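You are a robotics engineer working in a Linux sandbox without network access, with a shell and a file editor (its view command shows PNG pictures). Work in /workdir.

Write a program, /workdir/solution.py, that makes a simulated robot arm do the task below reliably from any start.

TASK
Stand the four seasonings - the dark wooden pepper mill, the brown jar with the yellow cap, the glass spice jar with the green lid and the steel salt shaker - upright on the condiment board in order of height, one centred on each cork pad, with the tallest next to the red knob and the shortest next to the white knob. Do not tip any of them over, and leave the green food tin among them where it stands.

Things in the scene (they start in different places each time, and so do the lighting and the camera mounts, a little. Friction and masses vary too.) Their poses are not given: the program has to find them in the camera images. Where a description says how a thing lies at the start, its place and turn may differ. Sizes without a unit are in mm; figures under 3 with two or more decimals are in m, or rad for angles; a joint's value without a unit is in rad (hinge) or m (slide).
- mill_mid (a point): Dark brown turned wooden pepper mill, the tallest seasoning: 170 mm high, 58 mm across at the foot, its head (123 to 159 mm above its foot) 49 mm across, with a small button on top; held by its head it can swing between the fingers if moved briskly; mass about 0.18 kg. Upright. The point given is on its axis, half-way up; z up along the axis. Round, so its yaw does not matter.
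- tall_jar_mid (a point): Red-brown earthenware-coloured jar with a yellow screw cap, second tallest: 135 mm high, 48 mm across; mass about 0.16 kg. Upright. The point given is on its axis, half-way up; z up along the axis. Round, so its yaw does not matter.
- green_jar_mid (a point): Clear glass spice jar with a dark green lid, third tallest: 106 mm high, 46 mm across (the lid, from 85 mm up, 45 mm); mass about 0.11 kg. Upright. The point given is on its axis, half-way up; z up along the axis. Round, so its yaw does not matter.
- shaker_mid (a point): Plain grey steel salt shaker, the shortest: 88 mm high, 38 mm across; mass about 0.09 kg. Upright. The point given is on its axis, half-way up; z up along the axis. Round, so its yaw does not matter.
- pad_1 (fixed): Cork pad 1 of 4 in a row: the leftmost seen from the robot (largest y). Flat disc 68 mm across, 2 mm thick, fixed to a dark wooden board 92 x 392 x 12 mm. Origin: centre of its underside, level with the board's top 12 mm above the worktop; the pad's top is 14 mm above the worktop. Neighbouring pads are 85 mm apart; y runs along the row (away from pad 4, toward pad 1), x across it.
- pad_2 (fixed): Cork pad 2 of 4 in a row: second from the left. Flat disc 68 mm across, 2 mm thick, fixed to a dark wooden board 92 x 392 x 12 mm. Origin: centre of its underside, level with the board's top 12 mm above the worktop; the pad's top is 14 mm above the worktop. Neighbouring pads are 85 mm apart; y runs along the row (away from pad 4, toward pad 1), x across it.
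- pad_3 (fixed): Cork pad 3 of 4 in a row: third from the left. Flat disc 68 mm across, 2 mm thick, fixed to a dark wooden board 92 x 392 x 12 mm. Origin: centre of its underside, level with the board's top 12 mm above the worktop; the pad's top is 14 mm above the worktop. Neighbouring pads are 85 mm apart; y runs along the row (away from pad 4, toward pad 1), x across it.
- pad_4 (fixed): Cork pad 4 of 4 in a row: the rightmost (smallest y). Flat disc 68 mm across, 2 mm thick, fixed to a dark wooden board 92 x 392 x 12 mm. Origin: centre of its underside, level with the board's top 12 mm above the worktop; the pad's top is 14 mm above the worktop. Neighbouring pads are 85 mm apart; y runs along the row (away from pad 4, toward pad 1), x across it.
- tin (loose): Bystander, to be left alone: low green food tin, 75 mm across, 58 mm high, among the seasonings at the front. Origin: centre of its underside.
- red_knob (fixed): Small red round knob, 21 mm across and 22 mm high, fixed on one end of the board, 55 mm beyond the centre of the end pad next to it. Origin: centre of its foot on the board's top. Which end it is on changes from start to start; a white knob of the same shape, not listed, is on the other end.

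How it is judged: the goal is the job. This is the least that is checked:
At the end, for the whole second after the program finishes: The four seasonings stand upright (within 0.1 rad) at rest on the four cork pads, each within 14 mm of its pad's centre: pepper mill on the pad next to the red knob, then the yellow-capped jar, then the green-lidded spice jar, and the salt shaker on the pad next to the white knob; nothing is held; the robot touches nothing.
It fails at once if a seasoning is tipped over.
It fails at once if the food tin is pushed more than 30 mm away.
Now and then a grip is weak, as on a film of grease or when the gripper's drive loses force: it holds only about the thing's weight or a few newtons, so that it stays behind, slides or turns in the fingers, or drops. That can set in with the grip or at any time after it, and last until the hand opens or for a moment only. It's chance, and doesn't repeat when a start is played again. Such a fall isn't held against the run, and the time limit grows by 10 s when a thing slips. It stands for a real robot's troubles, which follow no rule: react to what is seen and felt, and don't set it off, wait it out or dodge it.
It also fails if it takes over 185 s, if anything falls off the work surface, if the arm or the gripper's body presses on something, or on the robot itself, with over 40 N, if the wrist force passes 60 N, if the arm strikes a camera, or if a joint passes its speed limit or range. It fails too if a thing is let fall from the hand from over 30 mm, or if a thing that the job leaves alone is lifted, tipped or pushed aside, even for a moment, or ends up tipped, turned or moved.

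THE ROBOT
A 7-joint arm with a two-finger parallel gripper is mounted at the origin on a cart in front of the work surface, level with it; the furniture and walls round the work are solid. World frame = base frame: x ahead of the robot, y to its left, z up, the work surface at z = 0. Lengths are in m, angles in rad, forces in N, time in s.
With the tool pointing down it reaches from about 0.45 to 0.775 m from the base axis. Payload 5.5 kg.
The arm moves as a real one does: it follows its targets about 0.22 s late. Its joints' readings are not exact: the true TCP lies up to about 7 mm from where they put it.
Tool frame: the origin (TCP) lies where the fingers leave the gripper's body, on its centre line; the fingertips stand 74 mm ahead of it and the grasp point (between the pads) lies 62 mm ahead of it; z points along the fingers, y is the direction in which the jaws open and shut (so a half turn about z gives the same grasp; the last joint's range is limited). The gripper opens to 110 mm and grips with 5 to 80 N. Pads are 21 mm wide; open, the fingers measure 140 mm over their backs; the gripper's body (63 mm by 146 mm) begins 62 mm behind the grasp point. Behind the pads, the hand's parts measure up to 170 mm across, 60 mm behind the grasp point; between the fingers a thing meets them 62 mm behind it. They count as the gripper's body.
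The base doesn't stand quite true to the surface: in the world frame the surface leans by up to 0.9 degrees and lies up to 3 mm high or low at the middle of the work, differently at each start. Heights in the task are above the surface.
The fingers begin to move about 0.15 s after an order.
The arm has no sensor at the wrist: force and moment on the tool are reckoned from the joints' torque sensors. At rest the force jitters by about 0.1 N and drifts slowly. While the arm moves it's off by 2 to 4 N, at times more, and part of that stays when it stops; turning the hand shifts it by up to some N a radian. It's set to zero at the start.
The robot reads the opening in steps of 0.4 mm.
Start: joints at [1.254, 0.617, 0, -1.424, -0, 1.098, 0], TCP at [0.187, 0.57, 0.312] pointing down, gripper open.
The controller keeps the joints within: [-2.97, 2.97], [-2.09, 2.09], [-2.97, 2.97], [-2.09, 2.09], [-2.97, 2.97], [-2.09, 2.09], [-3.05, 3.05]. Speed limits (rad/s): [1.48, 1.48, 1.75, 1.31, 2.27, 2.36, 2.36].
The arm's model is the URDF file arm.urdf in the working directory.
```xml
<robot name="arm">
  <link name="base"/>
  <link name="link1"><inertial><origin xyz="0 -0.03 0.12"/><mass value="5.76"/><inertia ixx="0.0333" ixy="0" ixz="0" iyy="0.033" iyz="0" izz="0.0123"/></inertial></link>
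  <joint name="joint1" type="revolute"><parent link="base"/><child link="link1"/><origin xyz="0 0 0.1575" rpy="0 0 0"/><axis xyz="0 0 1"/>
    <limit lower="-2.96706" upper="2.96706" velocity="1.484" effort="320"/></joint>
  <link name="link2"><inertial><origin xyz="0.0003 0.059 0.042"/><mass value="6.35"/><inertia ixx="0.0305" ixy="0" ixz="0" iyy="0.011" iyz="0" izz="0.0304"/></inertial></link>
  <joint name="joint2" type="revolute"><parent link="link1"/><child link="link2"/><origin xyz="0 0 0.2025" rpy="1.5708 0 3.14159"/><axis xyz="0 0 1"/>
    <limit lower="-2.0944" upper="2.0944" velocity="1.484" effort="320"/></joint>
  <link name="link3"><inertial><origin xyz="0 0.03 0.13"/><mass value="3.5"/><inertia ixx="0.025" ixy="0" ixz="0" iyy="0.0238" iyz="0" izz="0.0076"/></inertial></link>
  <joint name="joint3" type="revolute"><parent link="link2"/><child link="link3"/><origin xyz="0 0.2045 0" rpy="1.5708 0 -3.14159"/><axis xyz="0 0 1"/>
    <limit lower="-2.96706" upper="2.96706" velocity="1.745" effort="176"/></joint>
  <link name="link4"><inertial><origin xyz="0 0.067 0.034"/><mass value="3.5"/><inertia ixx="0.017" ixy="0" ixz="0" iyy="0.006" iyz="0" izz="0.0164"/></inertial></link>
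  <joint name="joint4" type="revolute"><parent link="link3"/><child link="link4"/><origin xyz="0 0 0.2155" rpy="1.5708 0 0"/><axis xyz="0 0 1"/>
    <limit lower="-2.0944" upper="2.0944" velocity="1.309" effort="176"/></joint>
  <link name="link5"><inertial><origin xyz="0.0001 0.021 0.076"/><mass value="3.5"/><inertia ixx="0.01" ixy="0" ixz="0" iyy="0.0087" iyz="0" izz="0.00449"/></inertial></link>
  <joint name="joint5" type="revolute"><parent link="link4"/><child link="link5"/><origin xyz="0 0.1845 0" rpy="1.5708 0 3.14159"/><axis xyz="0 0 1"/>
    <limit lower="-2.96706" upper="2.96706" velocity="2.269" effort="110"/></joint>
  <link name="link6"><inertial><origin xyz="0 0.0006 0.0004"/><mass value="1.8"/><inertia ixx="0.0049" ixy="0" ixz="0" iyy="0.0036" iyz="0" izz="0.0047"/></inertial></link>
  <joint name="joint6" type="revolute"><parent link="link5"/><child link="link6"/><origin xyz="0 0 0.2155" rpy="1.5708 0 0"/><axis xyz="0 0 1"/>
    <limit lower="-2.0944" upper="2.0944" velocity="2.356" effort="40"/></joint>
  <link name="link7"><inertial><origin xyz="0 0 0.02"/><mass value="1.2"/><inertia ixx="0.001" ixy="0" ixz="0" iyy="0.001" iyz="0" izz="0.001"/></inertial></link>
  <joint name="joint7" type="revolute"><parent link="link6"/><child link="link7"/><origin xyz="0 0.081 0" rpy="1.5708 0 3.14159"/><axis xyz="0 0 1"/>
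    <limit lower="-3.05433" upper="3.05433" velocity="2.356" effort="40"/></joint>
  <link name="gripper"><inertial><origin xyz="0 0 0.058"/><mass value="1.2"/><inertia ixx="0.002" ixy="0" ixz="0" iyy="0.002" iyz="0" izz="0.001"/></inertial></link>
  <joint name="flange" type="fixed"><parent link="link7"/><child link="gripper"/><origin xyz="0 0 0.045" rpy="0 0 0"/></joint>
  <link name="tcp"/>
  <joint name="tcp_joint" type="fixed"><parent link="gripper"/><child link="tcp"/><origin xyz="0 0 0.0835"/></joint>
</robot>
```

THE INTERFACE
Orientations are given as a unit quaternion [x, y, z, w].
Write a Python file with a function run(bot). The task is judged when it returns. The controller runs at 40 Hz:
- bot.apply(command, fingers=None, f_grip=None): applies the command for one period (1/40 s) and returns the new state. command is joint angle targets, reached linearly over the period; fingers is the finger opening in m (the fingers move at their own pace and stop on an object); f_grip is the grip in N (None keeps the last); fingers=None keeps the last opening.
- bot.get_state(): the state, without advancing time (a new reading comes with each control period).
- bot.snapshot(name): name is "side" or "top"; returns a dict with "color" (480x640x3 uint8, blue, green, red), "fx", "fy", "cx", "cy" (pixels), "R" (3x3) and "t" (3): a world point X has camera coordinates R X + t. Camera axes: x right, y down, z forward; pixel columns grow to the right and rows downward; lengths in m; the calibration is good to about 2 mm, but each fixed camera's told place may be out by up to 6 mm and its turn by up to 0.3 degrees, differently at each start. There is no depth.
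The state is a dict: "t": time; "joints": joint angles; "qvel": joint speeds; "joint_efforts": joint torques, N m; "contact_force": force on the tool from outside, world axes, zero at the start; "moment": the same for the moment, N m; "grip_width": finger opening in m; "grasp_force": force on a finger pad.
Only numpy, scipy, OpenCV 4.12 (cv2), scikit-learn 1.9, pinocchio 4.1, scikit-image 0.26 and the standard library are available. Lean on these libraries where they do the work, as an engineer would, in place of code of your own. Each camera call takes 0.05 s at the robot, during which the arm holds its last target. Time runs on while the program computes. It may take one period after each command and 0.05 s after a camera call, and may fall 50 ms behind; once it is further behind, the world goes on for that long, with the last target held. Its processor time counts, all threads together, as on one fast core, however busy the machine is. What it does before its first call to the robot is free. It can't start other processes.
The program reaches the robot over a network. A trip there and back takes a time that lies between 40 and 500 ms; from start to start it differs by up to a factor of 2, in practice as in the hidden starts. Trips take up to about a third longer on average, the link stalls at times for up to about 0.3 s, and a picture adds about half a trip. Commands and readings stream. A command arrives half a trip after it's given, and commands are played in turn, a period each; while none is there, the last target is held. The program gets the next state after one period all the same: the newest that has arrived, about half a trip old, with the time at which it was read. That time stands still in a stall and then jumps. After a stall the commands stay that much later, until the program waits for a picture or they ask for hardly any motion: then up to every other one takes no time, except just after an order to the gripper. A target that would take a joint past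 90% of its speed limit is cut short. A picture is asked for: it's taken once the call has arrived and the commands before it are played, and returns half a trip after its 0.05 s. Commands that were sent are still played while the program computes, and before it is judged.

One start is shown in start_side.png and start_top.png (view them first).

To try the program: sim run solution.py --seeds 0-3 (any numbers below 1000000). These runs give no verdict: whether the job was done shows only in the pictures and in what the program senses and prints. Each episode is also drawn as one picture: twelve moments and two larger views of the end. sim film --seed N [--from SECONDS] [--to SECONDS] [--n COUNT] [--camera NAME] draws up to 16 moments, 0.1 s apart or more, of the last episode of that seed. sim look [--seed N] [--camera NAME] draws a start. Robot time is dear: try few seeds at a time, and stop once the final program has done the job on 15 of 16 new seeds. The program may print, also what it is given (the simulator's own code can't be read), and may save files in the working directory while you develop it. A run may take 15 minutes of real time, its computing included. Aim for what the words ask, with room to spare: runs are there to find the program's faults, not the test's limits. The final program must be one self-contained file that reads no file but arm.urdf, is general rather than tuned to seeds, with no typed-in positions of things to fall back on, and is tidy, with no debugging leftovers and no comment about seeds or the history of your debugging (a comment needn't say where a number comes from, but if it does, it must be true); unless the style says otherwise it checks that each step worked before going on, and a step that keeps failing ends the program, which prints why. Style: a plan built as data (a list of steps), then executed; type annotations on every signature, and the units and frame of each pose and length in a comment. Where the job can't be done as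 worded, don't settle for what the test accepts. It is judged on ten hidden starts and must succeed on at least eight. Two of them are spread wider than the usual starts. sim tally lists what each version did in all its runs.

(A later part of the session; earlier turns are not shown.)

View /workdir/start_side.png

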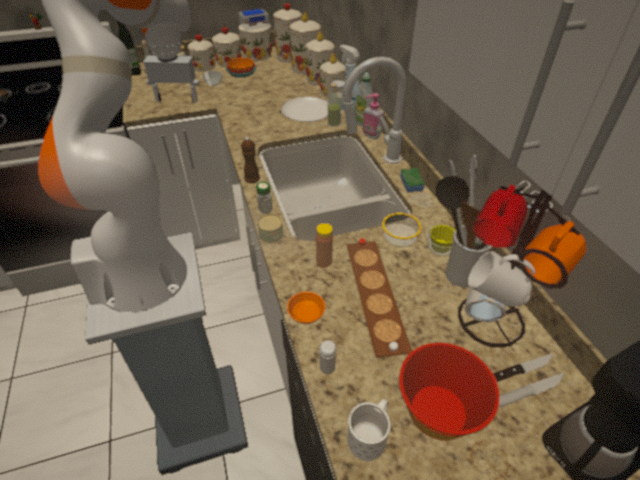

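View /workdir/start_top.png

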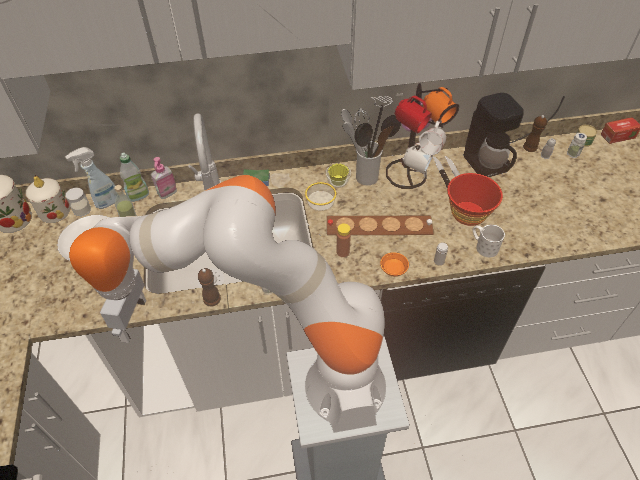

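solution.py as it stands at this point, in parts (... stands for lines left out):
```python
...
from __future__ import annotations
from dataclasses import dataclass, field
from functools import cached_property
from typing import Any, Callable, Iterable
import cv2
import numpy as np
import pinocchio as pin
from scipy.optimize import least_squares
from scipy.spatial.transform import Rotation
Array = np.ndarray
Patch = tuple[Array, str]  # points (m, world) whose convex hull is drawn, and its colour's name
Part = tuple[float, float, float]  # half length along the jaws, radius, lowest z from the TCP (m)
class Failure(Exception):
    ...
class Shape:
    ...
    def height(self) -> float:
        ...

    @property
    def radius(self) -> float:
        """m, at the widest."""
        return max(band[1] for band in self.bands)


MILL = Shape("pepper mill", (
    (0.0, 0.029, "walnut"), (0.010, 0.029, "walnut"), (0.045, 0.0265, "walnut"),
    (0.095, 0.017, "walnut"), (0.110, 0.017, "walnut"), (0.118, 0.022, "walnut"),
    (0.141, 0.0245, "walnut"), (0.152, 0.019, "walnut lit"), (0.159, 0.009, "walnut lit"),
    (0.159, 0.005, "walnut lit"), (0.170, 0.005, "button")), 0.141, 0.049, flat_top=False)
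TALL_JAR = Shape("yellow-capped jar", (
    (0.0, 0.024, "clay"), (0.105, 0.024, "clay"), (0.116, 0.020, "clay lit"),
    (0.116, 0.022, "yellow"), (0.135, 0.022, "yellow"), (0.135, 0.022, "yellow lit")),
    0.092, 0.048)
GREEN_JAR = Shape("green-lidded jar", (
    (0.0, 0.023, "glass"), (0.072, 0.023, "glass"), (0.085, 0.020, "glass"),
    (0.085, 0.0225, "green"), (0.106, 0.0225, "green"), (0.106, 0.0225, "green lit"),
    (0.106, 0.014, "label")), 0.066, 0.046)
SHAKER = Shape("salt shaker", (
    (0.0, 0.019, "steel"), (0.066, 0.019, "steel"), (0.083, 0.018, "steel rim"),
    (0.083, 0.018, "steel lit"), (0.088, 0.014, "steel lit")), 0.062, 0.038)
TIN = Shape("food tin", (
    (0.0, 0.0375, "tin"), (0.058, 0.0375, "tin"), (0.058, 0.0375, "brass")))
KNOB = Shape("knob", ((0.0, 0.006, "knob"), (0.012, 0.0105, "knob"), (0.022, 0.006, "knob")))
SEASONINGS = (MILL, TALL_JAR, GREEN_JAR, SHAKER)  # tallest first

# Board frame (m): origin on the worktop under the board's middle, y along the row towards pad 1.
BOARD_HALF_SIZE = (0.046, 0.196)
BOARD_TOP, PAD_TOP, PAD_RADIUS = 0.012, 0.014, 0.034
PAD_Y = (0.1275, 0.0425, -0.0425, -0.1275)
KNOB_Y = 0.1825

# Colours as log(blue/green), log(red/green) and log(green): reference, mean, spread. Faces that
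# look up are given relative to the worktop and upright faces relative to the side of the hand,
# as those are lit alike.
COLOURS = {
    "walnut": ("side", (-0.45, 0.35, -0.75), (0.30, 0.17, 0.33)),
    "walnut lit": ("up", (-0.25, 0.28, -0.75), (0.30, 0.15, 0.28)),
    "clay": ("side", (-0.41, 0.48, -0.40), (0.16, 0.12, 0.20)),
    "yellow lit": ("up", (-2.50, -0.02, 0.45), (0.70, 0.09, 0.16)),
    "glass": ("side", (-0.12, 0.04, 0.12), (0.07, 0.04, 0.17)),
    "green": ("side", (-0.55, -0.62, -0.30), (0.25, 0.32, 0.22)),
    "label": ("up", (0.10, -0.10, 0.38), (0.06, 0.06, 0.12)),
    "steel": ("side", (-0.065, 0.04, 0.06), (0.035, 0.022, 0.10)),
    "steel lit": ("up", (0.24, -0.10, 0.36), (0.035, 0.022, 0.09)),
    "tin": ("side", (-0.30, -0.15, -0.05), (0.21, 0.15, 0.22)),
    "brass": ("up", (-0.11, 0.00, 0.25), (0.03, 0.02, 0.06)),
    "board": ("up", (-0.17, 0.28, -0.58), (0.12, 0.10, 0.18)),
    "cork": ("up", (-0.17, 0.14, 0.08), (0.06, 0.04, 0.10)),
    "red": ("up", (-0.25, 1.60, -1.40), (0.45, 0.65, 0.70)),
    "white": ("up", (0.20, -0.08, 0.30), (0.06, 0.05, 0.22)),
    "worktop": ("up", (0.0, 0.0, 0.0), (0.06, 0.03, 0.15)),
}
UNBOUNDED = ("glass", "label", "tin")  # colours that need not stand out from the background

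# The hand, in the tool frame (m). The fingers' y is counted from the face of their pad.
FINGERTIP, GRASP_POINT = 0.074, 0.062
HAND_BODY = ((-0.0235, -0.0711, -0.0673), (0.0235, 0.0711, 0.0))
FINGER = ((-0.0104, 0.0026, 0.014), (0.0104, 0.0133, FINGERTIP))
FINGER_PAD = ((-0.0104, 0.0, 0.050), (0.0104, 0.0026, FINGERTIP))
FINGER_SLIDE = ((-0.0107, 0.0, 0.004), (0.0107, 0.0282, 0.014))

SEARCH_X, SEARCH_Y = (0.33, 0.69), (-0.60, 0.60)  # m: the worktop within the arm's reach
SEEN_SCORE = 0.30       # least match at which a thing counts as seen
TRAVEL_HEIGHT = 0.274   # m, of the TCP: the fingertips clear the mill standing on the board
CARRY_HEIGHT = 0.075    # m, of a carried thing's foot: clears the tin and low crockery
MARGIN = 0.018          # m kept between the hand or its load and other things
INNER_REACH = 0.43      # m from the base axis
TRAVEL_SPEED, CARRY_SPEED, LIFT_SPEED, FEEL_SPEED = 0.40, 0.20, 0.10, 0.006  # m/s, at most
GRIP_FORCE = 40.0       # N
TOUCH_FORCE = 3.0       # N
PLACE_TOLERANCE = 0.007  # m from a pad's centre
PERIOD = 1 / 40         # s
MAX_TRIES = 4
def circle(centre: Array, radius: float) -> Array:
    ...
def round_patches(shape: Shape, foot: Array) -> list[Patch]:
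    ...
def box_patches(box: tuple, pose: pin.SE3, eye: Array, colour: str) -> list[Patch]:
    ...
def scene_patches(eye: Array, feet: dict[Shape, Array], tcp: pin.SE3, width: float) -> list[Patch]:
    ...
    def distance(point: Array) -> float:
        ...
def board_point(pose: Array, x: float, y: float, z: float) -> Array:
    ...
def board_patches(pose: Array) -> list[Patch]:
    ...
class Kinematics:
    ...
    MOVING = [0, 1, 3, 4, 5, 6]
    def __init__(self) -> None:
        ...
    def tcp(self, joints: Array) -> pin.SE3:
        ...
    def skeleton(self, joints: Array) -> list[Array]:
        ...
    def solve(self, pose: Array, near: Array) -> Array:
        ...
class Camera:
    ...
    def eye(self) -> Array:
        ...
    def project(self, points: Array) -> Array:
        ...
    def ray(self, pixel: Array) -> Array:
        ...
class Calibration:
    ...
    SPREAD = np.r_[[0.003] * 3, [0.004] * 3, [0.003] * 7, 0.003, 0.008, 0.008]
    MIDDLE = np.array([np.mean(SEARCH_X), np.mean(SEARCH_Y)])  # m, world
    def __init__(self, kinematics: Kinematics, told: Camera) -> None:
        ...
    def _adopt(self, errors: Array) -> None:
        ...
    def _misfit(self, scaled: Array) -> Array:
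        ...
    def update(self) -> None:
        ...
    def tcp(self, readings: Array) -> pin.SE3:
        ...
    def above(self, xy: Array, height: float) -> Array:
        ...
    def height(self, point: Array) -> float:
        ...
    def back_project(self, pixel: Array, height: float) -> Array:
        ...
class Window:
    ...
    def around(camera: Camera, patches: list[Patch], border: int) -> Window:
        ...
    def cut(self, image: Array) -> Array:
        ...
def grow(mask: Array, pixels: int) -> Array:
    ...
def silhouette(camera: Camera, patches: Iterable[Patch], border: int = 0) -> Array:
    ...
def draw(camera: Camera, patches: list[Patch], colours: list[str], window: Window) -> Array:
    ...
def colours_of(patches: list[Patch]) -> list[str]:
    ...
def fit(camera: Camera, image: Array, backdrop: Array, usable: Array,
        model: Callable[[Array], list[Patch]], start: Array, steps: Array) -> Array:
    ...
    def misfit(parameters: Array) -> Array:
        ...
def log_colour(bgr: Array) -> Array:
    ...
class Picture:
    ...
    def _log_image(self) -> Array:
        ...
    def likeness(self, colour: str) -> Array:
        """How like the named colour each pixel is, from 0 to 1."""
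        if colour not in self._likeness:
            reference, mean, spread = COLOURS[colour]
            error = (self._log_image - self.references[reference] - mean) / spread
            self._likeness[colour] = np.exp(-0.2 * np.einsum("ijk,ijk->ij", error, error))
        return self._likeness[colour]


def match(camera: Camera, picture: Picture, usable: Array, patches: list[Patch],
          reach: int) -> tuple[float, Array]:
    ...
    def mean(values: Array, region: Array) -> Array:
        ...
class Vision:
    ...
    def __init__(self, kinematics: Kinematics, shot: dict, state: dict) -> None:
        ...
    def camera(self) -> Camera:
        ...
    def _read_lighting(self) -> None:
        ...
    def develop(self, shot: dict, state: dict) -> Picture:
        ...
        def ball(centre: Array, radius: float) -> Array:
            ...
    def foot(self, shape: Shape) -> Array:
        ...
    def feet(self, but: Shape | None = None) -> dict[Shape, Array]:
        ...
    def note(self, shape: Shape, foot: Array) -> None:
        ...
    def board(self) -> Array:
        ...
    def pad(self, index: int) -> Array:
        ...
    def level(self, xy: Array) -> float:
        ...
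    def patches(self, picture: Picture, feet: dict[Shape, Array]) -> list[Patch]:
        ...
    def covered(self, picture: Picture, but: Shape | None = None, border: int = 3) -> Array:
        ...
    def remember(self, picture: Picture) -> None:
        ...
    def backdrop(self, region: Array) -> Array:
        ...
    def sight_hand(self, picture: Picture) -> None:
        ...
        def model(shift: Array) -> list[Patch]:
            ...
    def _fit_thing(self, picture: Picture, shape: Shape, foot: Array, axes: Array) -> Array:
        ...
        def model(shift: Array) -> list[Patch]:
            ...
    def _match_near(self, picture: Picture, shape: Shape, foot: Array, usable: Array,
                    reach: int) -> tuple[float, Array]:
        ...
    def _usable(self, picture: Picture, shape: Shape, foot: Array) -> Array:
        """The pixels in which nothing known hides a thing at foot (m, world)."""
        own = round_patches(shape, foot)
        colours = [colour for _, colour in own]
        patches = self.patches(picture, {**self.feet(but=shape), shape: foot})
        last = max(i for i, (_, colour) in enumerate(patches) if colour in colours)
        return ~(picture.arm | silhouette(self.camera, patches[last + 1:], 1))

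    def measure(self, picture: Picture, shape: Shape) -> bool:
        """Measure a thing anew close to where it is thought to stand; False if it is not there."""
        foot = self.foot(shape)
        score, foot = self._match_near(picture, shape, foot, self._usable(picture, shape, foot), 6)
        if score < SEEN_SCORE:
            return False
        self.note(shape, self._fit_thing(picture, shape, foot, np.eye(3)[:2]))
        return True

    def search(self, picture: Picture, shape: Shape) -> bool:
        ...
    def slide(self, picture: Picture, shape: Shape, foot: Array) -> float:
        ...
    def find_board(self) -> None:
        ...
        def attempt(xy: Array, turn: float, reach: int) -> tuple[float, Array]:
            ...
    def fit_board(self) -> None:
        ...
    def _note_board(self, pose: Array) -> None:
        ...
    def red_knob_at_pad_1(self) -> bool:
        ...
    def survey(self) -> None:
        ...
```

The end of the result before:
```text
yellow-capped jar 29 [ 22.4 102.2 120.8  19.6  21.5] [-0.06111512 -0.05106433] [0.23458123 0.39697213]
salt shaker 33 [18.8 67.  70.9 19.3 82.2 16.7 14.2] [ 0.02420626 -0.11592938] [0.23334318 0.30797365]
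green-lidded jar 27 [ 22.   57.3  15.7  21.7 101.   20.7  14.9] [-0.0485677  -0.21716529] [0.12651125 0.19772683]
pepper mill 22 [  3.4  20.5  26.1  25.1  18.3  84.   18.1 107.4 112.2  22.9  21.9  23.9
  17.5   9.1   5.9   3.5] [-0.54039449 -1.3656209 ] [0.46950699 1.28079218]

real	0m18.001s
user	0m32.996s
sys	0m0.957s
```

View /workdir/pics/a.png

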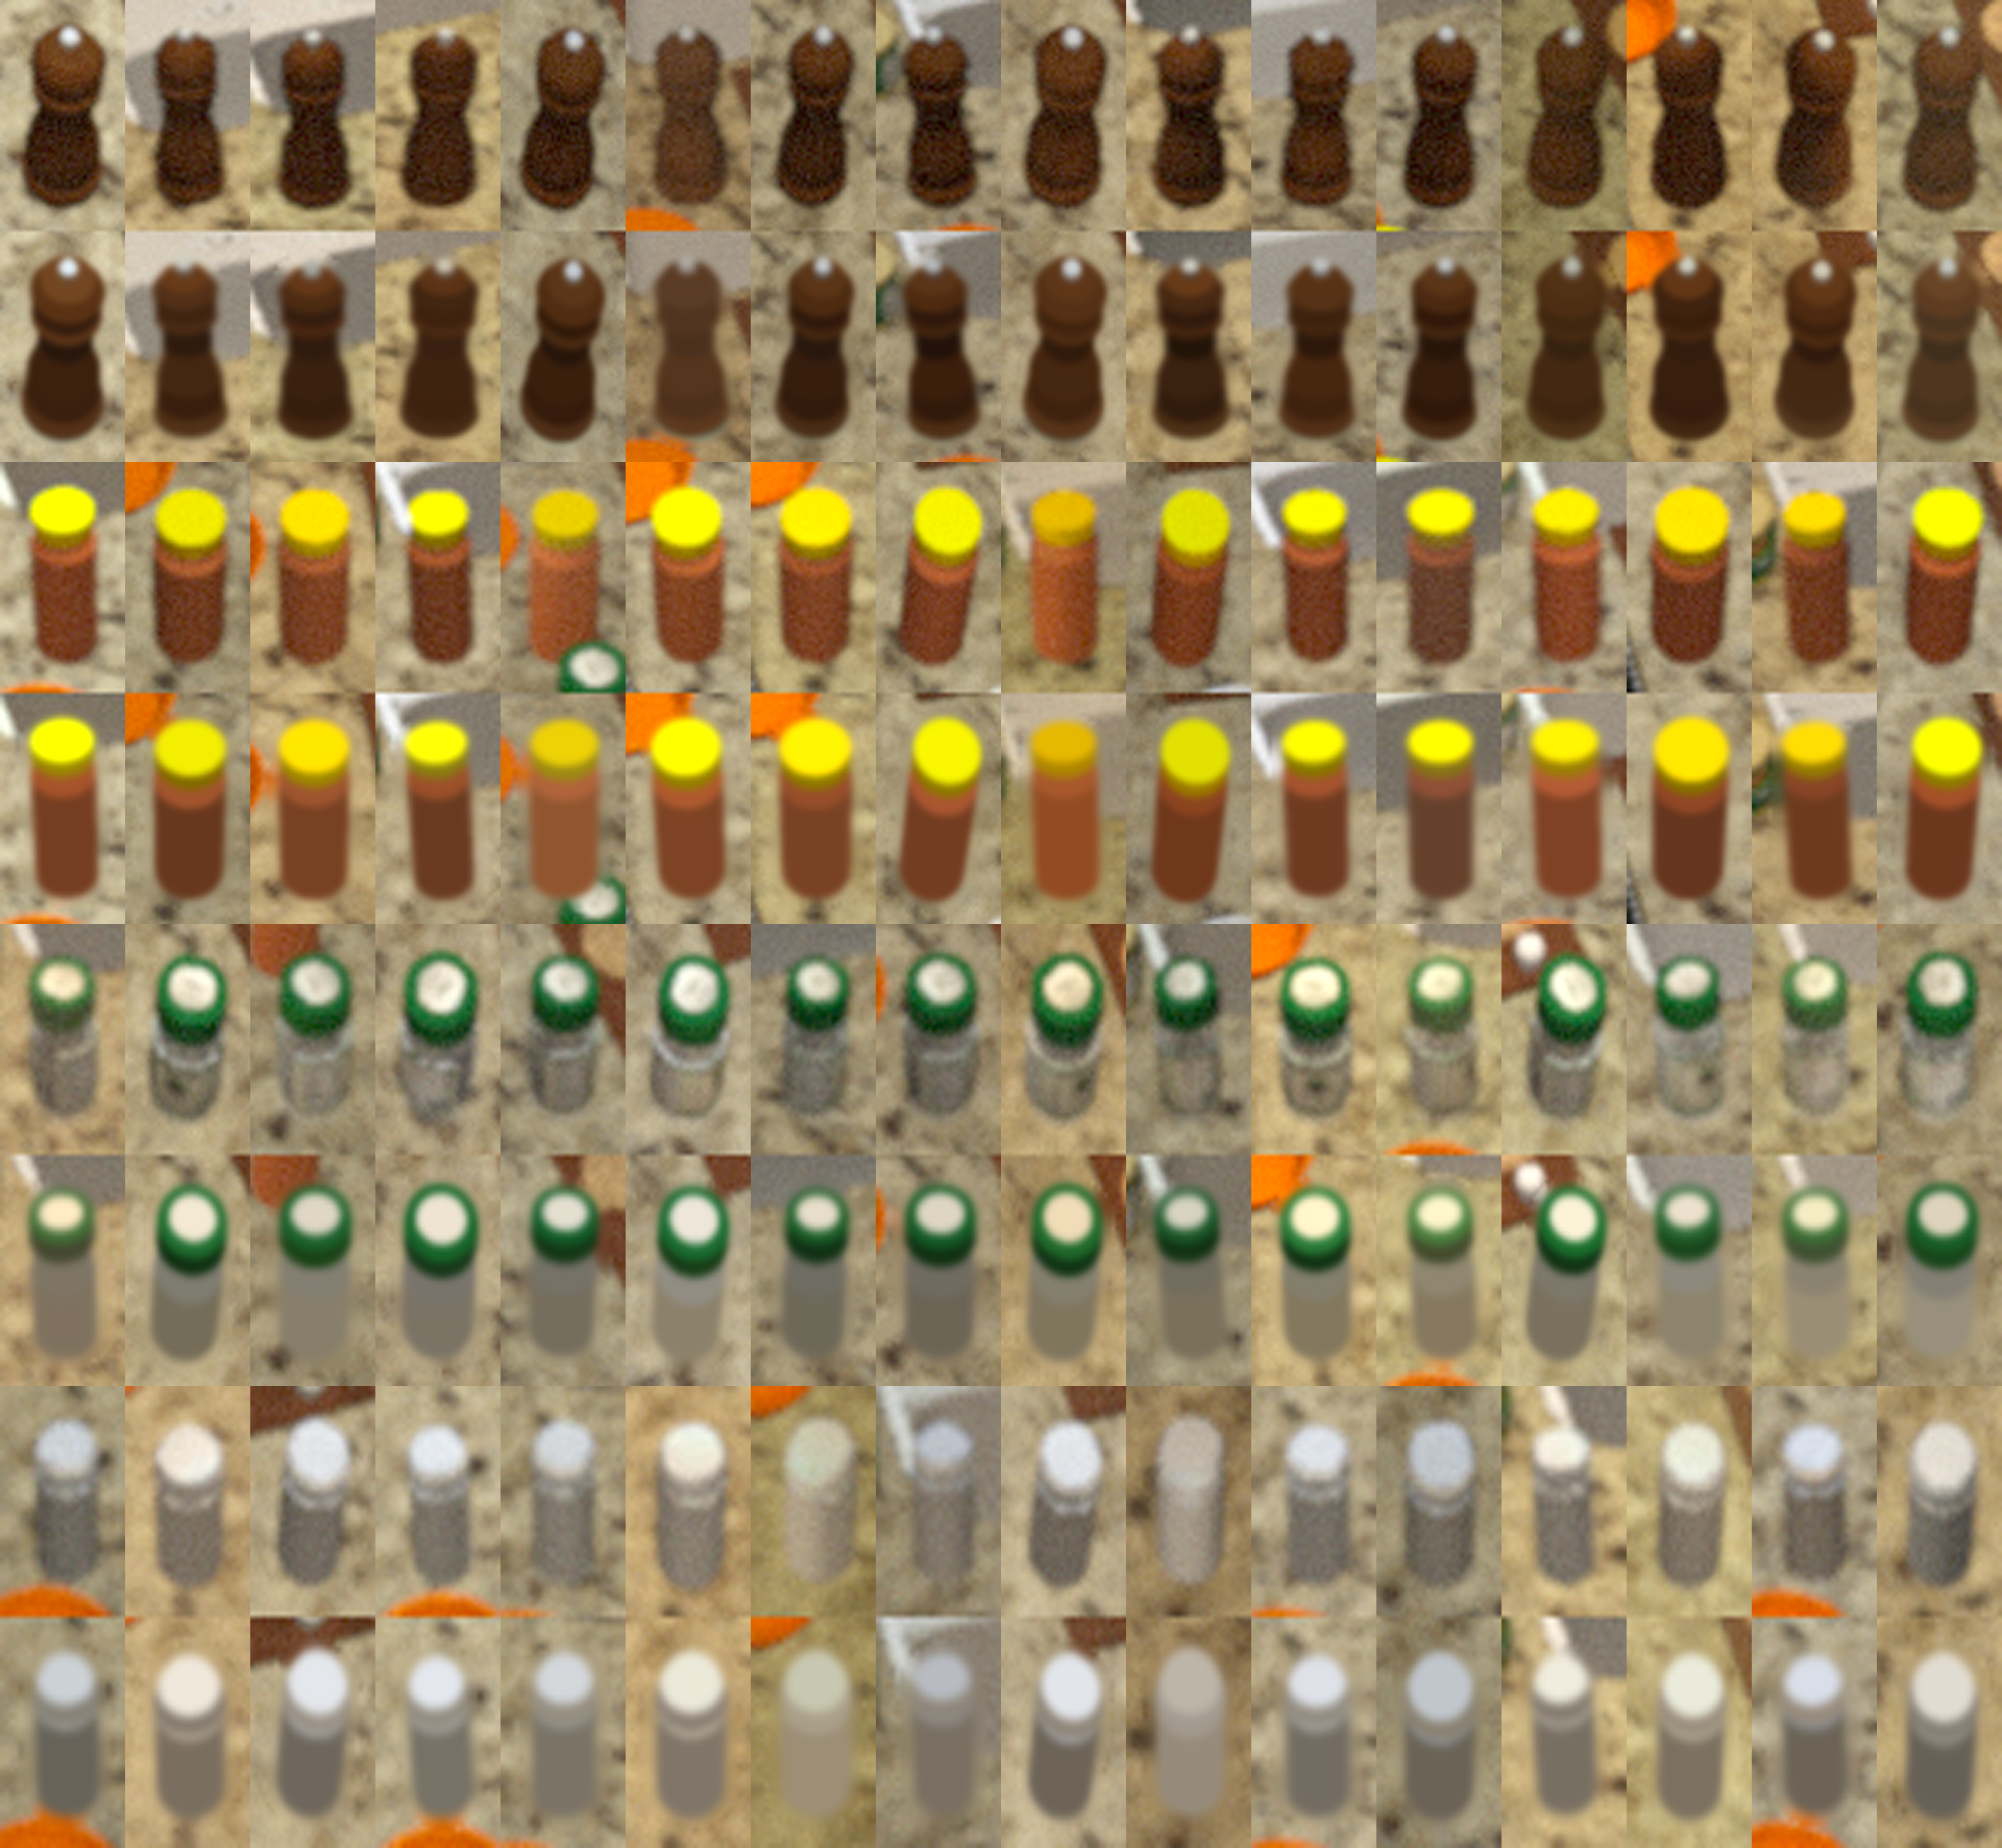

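```bash
cd /workdir; python - <<'E'
s=open('solution.py').read()
a=s.index('MILL = Shape');b=s.index('TIN = Shape')
s=s[:a]+'''MILL = Shape("pepper mill", (
    (0.0, 0.028, "walnut"), (0.004, 0.029, "walnut"), (0.020, 0.026, "walnut"),
    (0.045, 0.025, "walnut"), (0.070, 0.0185, "walnut"), (0.107, 0.018, "walnut"),
    (0.112, 0.023, "walnut"), (0.123, 0.022, "walnut"), (0.140, 0.024, "walnut"),
    (0.152, 0.0175, "walnut lit"), (0.159, 0.009, "walnut lit"), (0.159, 0.006, "walnut lit"),
    (0.165, 0.006, "button"), (0.170, 0.0035, "button")), 0.140, 0.049, flat_top=False)
TALL_JAR = Shape("yellow-capped jar", (
    (0.0, 0.0225, "clay"), (0.102, 0.0225, "clay"), (0.121, 0.0195, "clay lit"),
    (0.121, 0.0215, "yellow"), (0.135, 0.0215, "yellow"), (0.135, 0.0215, "yellow lit")),
    0.092, 0.048)
GREEN_JAR = Shape("green-lidded jar", (
    (0.0, 0.022, "glass"), (0.066, 0.022, "glass"), (0.085, 0.017, "glass"),
    (0.085, 0.022, "green"), (0.101, 0.022, "green"), (0.106, 0.021, "green lit"),
    (0.106, 0.015, "label")), 0.062, 0.046)
SHAKER = Shape("salt shaker", (
    (0.0, 0.019, "steel"), (0.067, 0.019, "steel"), (0.071, 0.019, "steel rim"),
    (0.082, 0.017, "steel cap"), (0.088, 0.014, "steel lit")), 0.060, 0.038)
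'''+s[b:]
s=s.replace('''            self._likeness[colour] = np.exp(-0.2 * np.einsum("ijk,ijk->ij", error, error))''','''            self._likeness[colour] = 1 / (1 + (np.einsum("ijk,ijk->ij", error, error) / 6) ** 3)''')
s=s.replace('"walnut lit": ("up", (-0.25, 0.28, -0.75), (0.30, 0.15, 0.28)),','"walnut lit": ("up", (-0.28, 0.30, -0.82), (0.25, 0.12, 0.22)),\n    "button": ("up", (0.12, -0.03, 0.00), (0.10, 0.07, 0.25)),').replace('("glass", "label", "tin")','("glass", "label", "tin", "button")')
s=s.replace('''        return ~(picture.arm | silhouette(self.camera, patches[last + 1:], 1))
''','''        first = min(i for i, (_, colour) in enumerate(patches) if colour in colours)
        behind = silhouette(self.camera, patches[:first], 1) & ~silhouette(self.camera, own)
        return ~(picture.arm | behind | silhouette(self.camera, patches[last + 1:], 1))
''').replace("The pixels in which nothing known hides a thing at foot (m, world).","The pixels that show nothing else known, were a thing to stand at foot (m, world).")
s=s.replace('''        self.note(shape, self._fit_thing(picture, shape, foot, np.eye(3)[:2]))
''','''        for _ in range(2):
            foot = self._fit_thing(picture, shape, foot, np.eye(3)[:2])
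        self.note(shape, foot)
''')
s=s.replace("SEEN_SCORE = 0.30","SEEN_SCORE = 0.45")
open('solution.py','w').write(s)
E
time python vtest.py
```

View /workdir/pics/a.png

View /workdir/pics/b.png

```text
100 2.5s kn1.3 | pep 0.89/0.32 (0.41 -0.47) | yel 0.93/0.09 (0.44 -0.12) | gre 0.94/0.42 (0.40  0.27) | sal 0.89/0.25 (0.38  0.35) | foo 0.84/0.13 (0.40  0.06)
101 2.4s kn1.5 | pep 0.88/0.35 (0.39  0.31) | yel 0.92/0.11 (0.40 -0.37) | gre 0.93/0.38 (0.39  0.21) | sal 0.92/0.31 (0.42 -0.13) | foo 0.90/0.16 (0.39  0.06)
102 2.6s kn1.4 | pep 0.85/0.30 (0.41  0.21) | yel 0.90/0.10 (0.38  0.31) | gre 0.87/0.33 (0.44 -0.10) | sal 0.90/0.36 (0.40 -0.35) | foo 0.87/0.13 (0.39  0.06)
103 2.7s kn1.5 | pep 0.88/0.39 (0.46 -0.06) | yel 0.89/0.08 (0.39  0.27) | gre 0.92/0.39 (0.49 -0.43) | sal 0.88/0.32 (0.39  0.18) | foo 0.87/0.13 (0.39  0.07)
104 2.7s kn1.5 | pep 0.85/0.38 (0.47 -0.05) | yel 0.91/0.11 (0.44 -0.30) | gre 0.94/0.36 (0.39  0.17) | sal 0.93/0.42 (0.38  0.29) | foo 0.87/0.14 (0.38  0.06)
105 2.6s kn1.5 | pep 0.89/0.26 (0.39  0.26) | yel 0.91/0.09 (0.44 -0.08) | gre 0.67/0.38 (0.39  0.35) | sal 0.94/0.33 (0.51 -0.44) | foo 0.85/0.14 (0.39  0.06)
106 2.8s kn1.5 | pep 0.89/0.40 (0.41  0.17) | yel 0.92/0.09 (0.46 -0.18) | gre 0.90/0.35 (0.44 -0.29) | sal 0.87/0.13 (0.38  0.38) | foo 0.86/0.19 (0.39  0.07)
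107 3.1s kn1.6 | pep 0.91/0.40 (0.39  0.31) | yel 0.94/0.09 (0.39 -0.35) | gre 0.94/0.38 (0.38  0.19) | sal 0.92/0.28 (0.41 -0.13) | foo 0.88/0.13 (0.38  0.06)
108 2.6s kn1.5 | pep 0.87/0.37 (0.46 -0.06) | yel 0.93/0.12 (0.39 -0.36) | gre 0.91/0.39 (0.41  0.20) | sal 0.90/0.34 (0.39  0.38) | foo 0.85/0.16 (0.38  0.07)
109 2.7s kn1.5 | pep 0.88/0.33 (0.38  0.18) | yel 0.91/0.09 (0.46 -0.49) | gre 0.88/0.41 (0.39  0.41) | sal 0.94/0.30 (0.44 -0.12) | foo 0.81/0.17 (0.39  0.06)
110 2.6s kn1.5 | pep 0.86/0.30 (0.50 -0.18) | yel 0.93/0.12 (0.39  0.27) | gre 0.92/0.37 (0.40  0.17) | sal 0.77/0.41 (0.41 -0.35) | foo 0.52/0.18 (0.39  0.07)
111 2.8s kn1.6 | pep 0.77/0.34 (0.39  0.40) | yel 0.85/0.09 (0.45 -0.05) | gre 0.86/0.41 (0.39  0.29) | sal 0.91/0.18 (0.39 -0.34) | foo 0.86/0.18 (0.39  0.06)
112 2.6s kn1.5 | pep 0.84/0.22 (0.39  0.24) | yel 0.88/0.10 (0.43 -0.49) | gre 0.53/0.51 (0.41  0.40) | sal 0.61/0.29 (0.45 -0.01) | foo 0.82/0.17 (0.39  0.07)
113 2.4s kn1.7 | pep 0.88/0.34 (0.39  0.31) | yel 0.91/0.11 (0.45 -0.07) | gre 0.92/0.39 (0.39 -0.47) | sal 0.83/0.33 (0.39  0.23) | foo 0.84/0.14 (0.39  0.06)
114 2.7s kn1.5 | pep 0.87/0.40 (0.49 -0.49) | yel 0.91/0.08 (0.40  0.31) | gre 0.90/0.42 (0.52 -0.19) | sal 0.91/0.27 (0.39  0.22) | foo 0.82/0.16 (0.38  0.07)
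115 2.8s kn1.4 | pep 0.89/0.23 (0.40  0.29) | yel 0.92/0.10 (0.51 -0.07) | gre 0.89/0.37 (0.40  0.12) | sal 0.91/0.28 (0.51 -0.46) | foo 0.92/0.13 (0.43 -0.01)
116 2.7s kn1.4 | pep 0.86/0.26 (0.39  0.31) | yel 0.91/0.11 (0.42 -0.10) | gre 0.91/0.44 (0.45 -0.45) | sal 0.86/0.27 (0.38  0.21) | foo 0.87/0.17 (0.39  0.06)
117 2.7s kn1.7 | pep 0.64/0.32 (0.46 -0.12) | yel 0.88/0.09 (0.39  0.21) | gre 0.75/0.33 (0.39  0.35) | sal 0.89/0.27 (0.40 -0.42) | foo 0.88/0.14 (0.38  0.07)
118 2.7s kn1.4 | pep 0.88/0.26 (0.40  0.29) | yel 0.88/0.10 (0.38 -0.45) | gre 0.94/0.37 (0.40  0.19) | sal 0.93/0.27 (0.44 -0.12) | foo 0.84/0.13 (0.39  0.06)
119 2.7s kn1.6 | pep 0.87/0.38 (0.47 -0.33) | yel 0.90/0.10 (0.39  0.28) | gre 0.92/0.36 (0.51 -0.11) | sal 0.35/0.00 ---UNSEEN--- | foo 0.89/0.16 (0.39  0.07)
120 2.9s kn1.4 | pep 0.87/0.32 (0.41 -0.09) | yel 0.87/0.09 (0.39  0.31) | gre 0.91/0.39 (0.45 -0.30) | sal 0.33/0.00 ---UNSEEN--- | foo 0.84/0.16 (0.38  0.06)
121 3.0s kn1.6 | pep 0.90/0.25 (0.40  0.19) | yel 0.91/0.09 (0.43 -0.04) | gre 0.90/0.37 (0.45 -0.44) | sal 0.25/0.00 ---UNSEEN--- | foo 0.83/0.18 (0.39  0.07)
122 3.0s kn1.4 | pep 0.66/0.33 (0.40  0.30) | yel 0.93/0.10 (0.39  0.20) | gre 0.90/0.41 (0.43 -0.06) | sal 0.92/0.27 (0.41 -0.44) | foo 0.89/0.17 (0.39  0.07)
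123 2.7s kn1.4 | pep 0.84/0.35 (0.40  0.39) | yel 0.93/0.10 (0.39  0.17) | gre 0.92/0.42 (0.39 -0.35) | sal 0.87/0.37 (0.42 -0.06) | foo 0.83/0.19 (0.38  0.07)
124 2.8s kn1.3 | pep 0.90/0.28 (0.39  0.33) | yel 0.94/0.07 (0.41  0.20) | gre 0.90/0.41 (0.43 -0.12) | sal 0.89/0.29 (0.45 -0.37) | foo 0.87/0.13 (0.39  0.07)
125 2.7s kn1.4 | pep 0.89/0.30 (0.39  0.26) | yel 0.90/0.09 (0.46 -0.40) | gre 0.90/0.42 (0.38  0.41) | sal 0.85/0.25 (0.43 -0.13) | foo 0.88/0.13 (0.39  0.07)
126 2.9s kn1.5 | pep 0.89/0.34 (0.40  0.17) | yel 0.90/0.09 (0.41 -0.09) | gre 0.91/0.38 (0.52 -0.45) | sal 0.90/0.30 (0.38  0.45) | foo 0.83/0.15 (0.39  0.06)
127 2.7s kn1.7 | pep 0.85/0.27 (0.44 -0.47) | yel 0.90/0.09 (0.39  0.42) | gre 0.90/0.34 (0.45 -0.07) | sal 0.94/0.33 (0.39  0.23) | foo 0.89/0.14 (0.40  0.06)
128 2.6s kn1.6 | pep 0.89/0.31 (0.44 -0.15) | yel 0.91/0.10 (0.38  0.19) | gre 0.90/0.40 (0.39  0.40) | sal 0.89/0.16 (0.40 -0.45) | foo 0.82/0.15 (0.38  0.07)
129 2.9s kn1.5 | pep 0.91/0.33 (0.40  0.18) | yel 0.86/0.09 (0.40  0.39) | gre 0.92/0.34 (0.43 -0.08) | sal 0.93/0.35 (0.41 -0.37) | foo 0.92/0.14 (0.38  0.07)
130 2.7s kn1.7 | pep 0.79/0.21 (0.49 -0.10) | yel 0.87/0.10 (0.39  0.29) | gre 0.82/0.37 (0.44 -0.37) | sal 0.93/0.36 (0.38  0.22) | foo 0.90/0.13 (0.40  0.07)
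131 2.5s kn1.3 | pep 0.88/0.32 (0.49 -0.18) | yel 0.91/0.11 (0.40 -0.34) | gre 0.91/0.44 (0.40  0.41) | sal 0.87/0.26 (0.40  0.25) | foo 0.82/0.15 (0.39  0.07)
132 2.7s kn1.6 | pep 0.58/0.36 (0.47 -0.35) | yel 0.93/0.08 (0.39  0.29) | gre 0.92/0.30 (0.41  0.16) | sal 0.93/0.28 (0.42 -0.09) | foo 0.89/0.19 (0.39  0.06)
133 2.6s kn1.6 | pep 0.75/0.41 (0.41  0.36) | yel 0.86/0.06 (0.43 -0.30) | gre 0.77/0.41 (0.40  0.17) | sal 0.95/0.34 (0.46 -0.11) | foo 0.77/0.17 (0.38  0.06)
134 2.5s kn1.5 | pep 0.87/0.37 (0.40  0.27) | yel 0.70/0.11 (0.40  0.38) | gre 0.88/0.48 (0.38 -0.48) | sal 0.80/0.21 (0.45 -0.04) | foo 0.87/0.18 (0.38  0.06)
135 2.8s kn1.5 | pep 0.80/0.27 (0.39 -0.36) | yel 0.83/0.12 (0.40  0.32) | gre 0.90/0.35 (0.43 -0.05) | sal 0.40/0.00 ---UNSEEN--- | foo 0.43/0.00 ---UNSEEN---
136 2.8s kn1.3 | pep 0.91/0.28 (0.39  0.22) | yel 0.90/0.09 (0.40  0.42) | gre 0.91/0.39 (0.48 -0.31) | sal 0.91/0.15 (0.49 -0.19) | foo 0.82/0.12 (0.39  0.06)
137 2.7s kn1.3 | pep 0.84/0.36 (0.39  0.28) | yel 0.81/0.07 (0.43 -0.13) | gre 0.88/0.34 (0.38  0.39) | sal 0.92/0.24 (0.47 -0.41) | foo 0.88/0.12 (0.38  0.07)
138 2.4s kn1.5 | pep 0.86/0.40 (0.41  0.31) | yel 0.84/0.08 (0.42 -0.10) | gre 0.90/0.40 (0.38  0.23) | sal 0.92/0.31 (0.44 -0.33) | foo 0.81/0.17 (0.39  0.07)
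139 2.5s kn1.4 | pep 0.86/0.26 (0.39  0.28) | yel 0.91/0.11 (0.40  0.16) | gre 0.90/0.38 (0.49 -0.44) | sal 0.93/0.21 (0.45 -0.08) | foo 0.87/0.19 (0.40  0.06)
140 2.7s kn1.6 | pep 0.87/0.39 (0.39  0.34) | yel 0.91/0.10 (0.40 -0.28) | gre 0.90/0.31 (0.52 -0.04) | sal 0.88/0.45 (0.39  0.22) | foo 0.90/0.13 (0.39  0.06)
141 2.8s kn1.3 | pep 0.71/0.26 (0.45 -0.46) | yel 0.91/0.12 (0.39  0.22) | gre 0.89/0.25 (0.39  0.40) | sal 0.75/0.44 (0.43 -0.09) | foo 0.70/0.14 (0.40  0.06)
142 2.7s kn1.4 | pep 0.88/0.28 (0.39  0.31) | yel 0.90/0.08 (0.44 -0.07) | gre 0.92/0.35 (0.42 -0.40) | sal 0.28/0.00 ---UNSEEN--- | foo 0.91/0.13 (0.38  0.06)
143 2.8s kn1.6 | pep 0.90/0.31 (0.39  0.32) | yel 0.92/0.10 (0.42 -0.03) | gre 0.90/0.39 (0.40  0.16) | sal 0.93/0.19 (0.51 -0.46) | foo 0.82/0.14 (0.40  0.06)
144 2.8s kn0.8 | pep 0.83/0.34 (0.40  0.35) | yel 0.91/0.11 (0.50 -0.48) | gre 0.93/0.38 (0.39  0.24) | sal 0.94/0.29 (0.46 -0.06) | foo 0.82/0.15 (0.38  0.06)
145 2.6s kn1.3 | pep 0.88/0.31 (0.41  0.32) | yel 0.91/0.10 (0.39 -0.43) | gre 0.89/0.36 (0.52 -0.08) | sal 0.65/0.28 (0.41  0.20) | foo 0.92/0.13 (0.38  0.07)
146 2.5s kn1.6 | pep 0.88/0.33 (0.39  0.33) | yel 0.91/0.10 (0.40  0.16) | gre 0.88/0.32 (0.46 -0.14) | sal 0.77/0.43 (0.39 -0.41) | foo 0.83/0.13 (0.38  0.06)
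147 2.5s kn1.3 | pep 0.65/0.37 (0.48 -0.29) | yel 0.88/0.09 (0.39  0.26) | gre 0.94/0.46 (0.39  0.17) | sal 0.93/0.28 (0.44 -0.07) | foo 0.88/0.16 (0.39  0.06)
0 2.7s kn1.5 | pep 0.87/0.35 (0.42 -0.39) | yel 0.92/0.10 (0.38  0.24) | gre 0.91/0.41 (0.49 -0.05) | sal 0.69/0.36 (0.38  0.36) | foo 0.86/0.14 (0.39  0.06)
1 2.5s kn1.5 | pep 0.89/0.30 (0.39  0.22) | yel 0.89/0.11 (0.45 -0.05) | gre 0.78/0.33 (0.41  0.39) | sal 0.93/0.37 (0.48 -0.42) | foo 0.83/0.18 (0.40  0.06)
2 2.1s kn1.6 | pep 0.86/0.35 (0.42 -0.08) | yel 0.93/0.11 (0.41  0.31) | gre 0.84/0.51 (0.40  0.41) | sal 0.79/0.27 (0.40 -0.40) | foo 0.46/0.18 (0.40  0.05)
3 2.4s kn1.4 | pep 0.88/0.37 (0.44 -0.09) | yel 0.91/0.08 (0.43 -0.36) | gre 0.91/0.42 (0.39  0.27) | sal 0.85/0.32 (0.40  0.20) | foo 0.81/0.13 (0.40  0.05)
4 2.5s kn1.4 | pep 0.75/0.27 (0.47 -0.48) | yel 0.89/0.08 (0.40  0.18) | gre 0.79/0.39 (0.40  0.30) | sal 0.79/0.29 (0.43 -0.05) | foo 0.91/0.14 (0.39  0.06)
5 2.7s kn1.6 | pep 0.88/0.36 (0.45 -0.36) | yel 0.90/0.11 (0.39  0.30) | gre 0.90/0.39 (0.41 -0.06) | sal 0.25/0.00 ---UNSEEN--- | foo 0.90/0.14 (0.39  0.07)
6 2.4s kn1.6 | pep 0.89/0.41 (0.41  0.43) | yel 0.92/0.09 (0.42 -0.10) | gre 0.90/0.40 (0.53 -0.22) | sal 0.88/0.31 (0.40  0.20) | foo 0.85/0.16 (0.40  0.08)
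7 2.5s kn1.6 | pep 0.92/0.26 (0.43 -0.07) | yel 0.93/0.09 (0.39  0.18) | gre 0.89/0.35 (0.40  0.37) | sal 0.94/0.31 (0.44 -0.45) | foo 0.89/0.14 (0.38  0.07)
board [-0.17  0.28 -0.58] [0.07 0.08 0.14]
brass [-0.11 -0.    0.25] [0.02 0.01 0.05]
button [ 0.19 -0.06  0.14] [0.04 0.02 0.12]
clay [-0.42  0.49 -0.43] [0.12 0.09 0.13]
cork [-0.17  0.14  0.08] [0.03 0.02 0.06]
glass [-0.12  0.04  0.1 ] [0.05 0.03 0.13]
green [-0.54 -0.57 -0.35] [0.17 0.26 0.11]
label [ 0.12 -0.08  0.42] [0.01 0.02 0.05]
red [-0.25  1.62 -1.42] [0.22 0.54 0.44]
steel [-0.07  0.05  0.06] [0.02 0.01 0.06]
steel lit [ 0.24 -0.1   0.39] [0.02 0.01 0.04]
tin [-0.33 -0.11 -0.02] [0.19 0.15 0.19]
walnut [-0.46  0.38 -0.81] [0.2  0.13 0.26]
walnut lit [-0.33  0.33 -0.83] [0.18 0.08 0.16]
white [ 0.18 -0.07  0.29] [0.05 0.03 0.2 ]
worktop [ 0.02  0.   -0.  ] [0.04 0.02 0.13]
yellow lit [-2.66 -0.02  0.45] [0.3  0.06 0.08]

real	1m19.890s
user	4m35.981s
sys	0m3.297s
```

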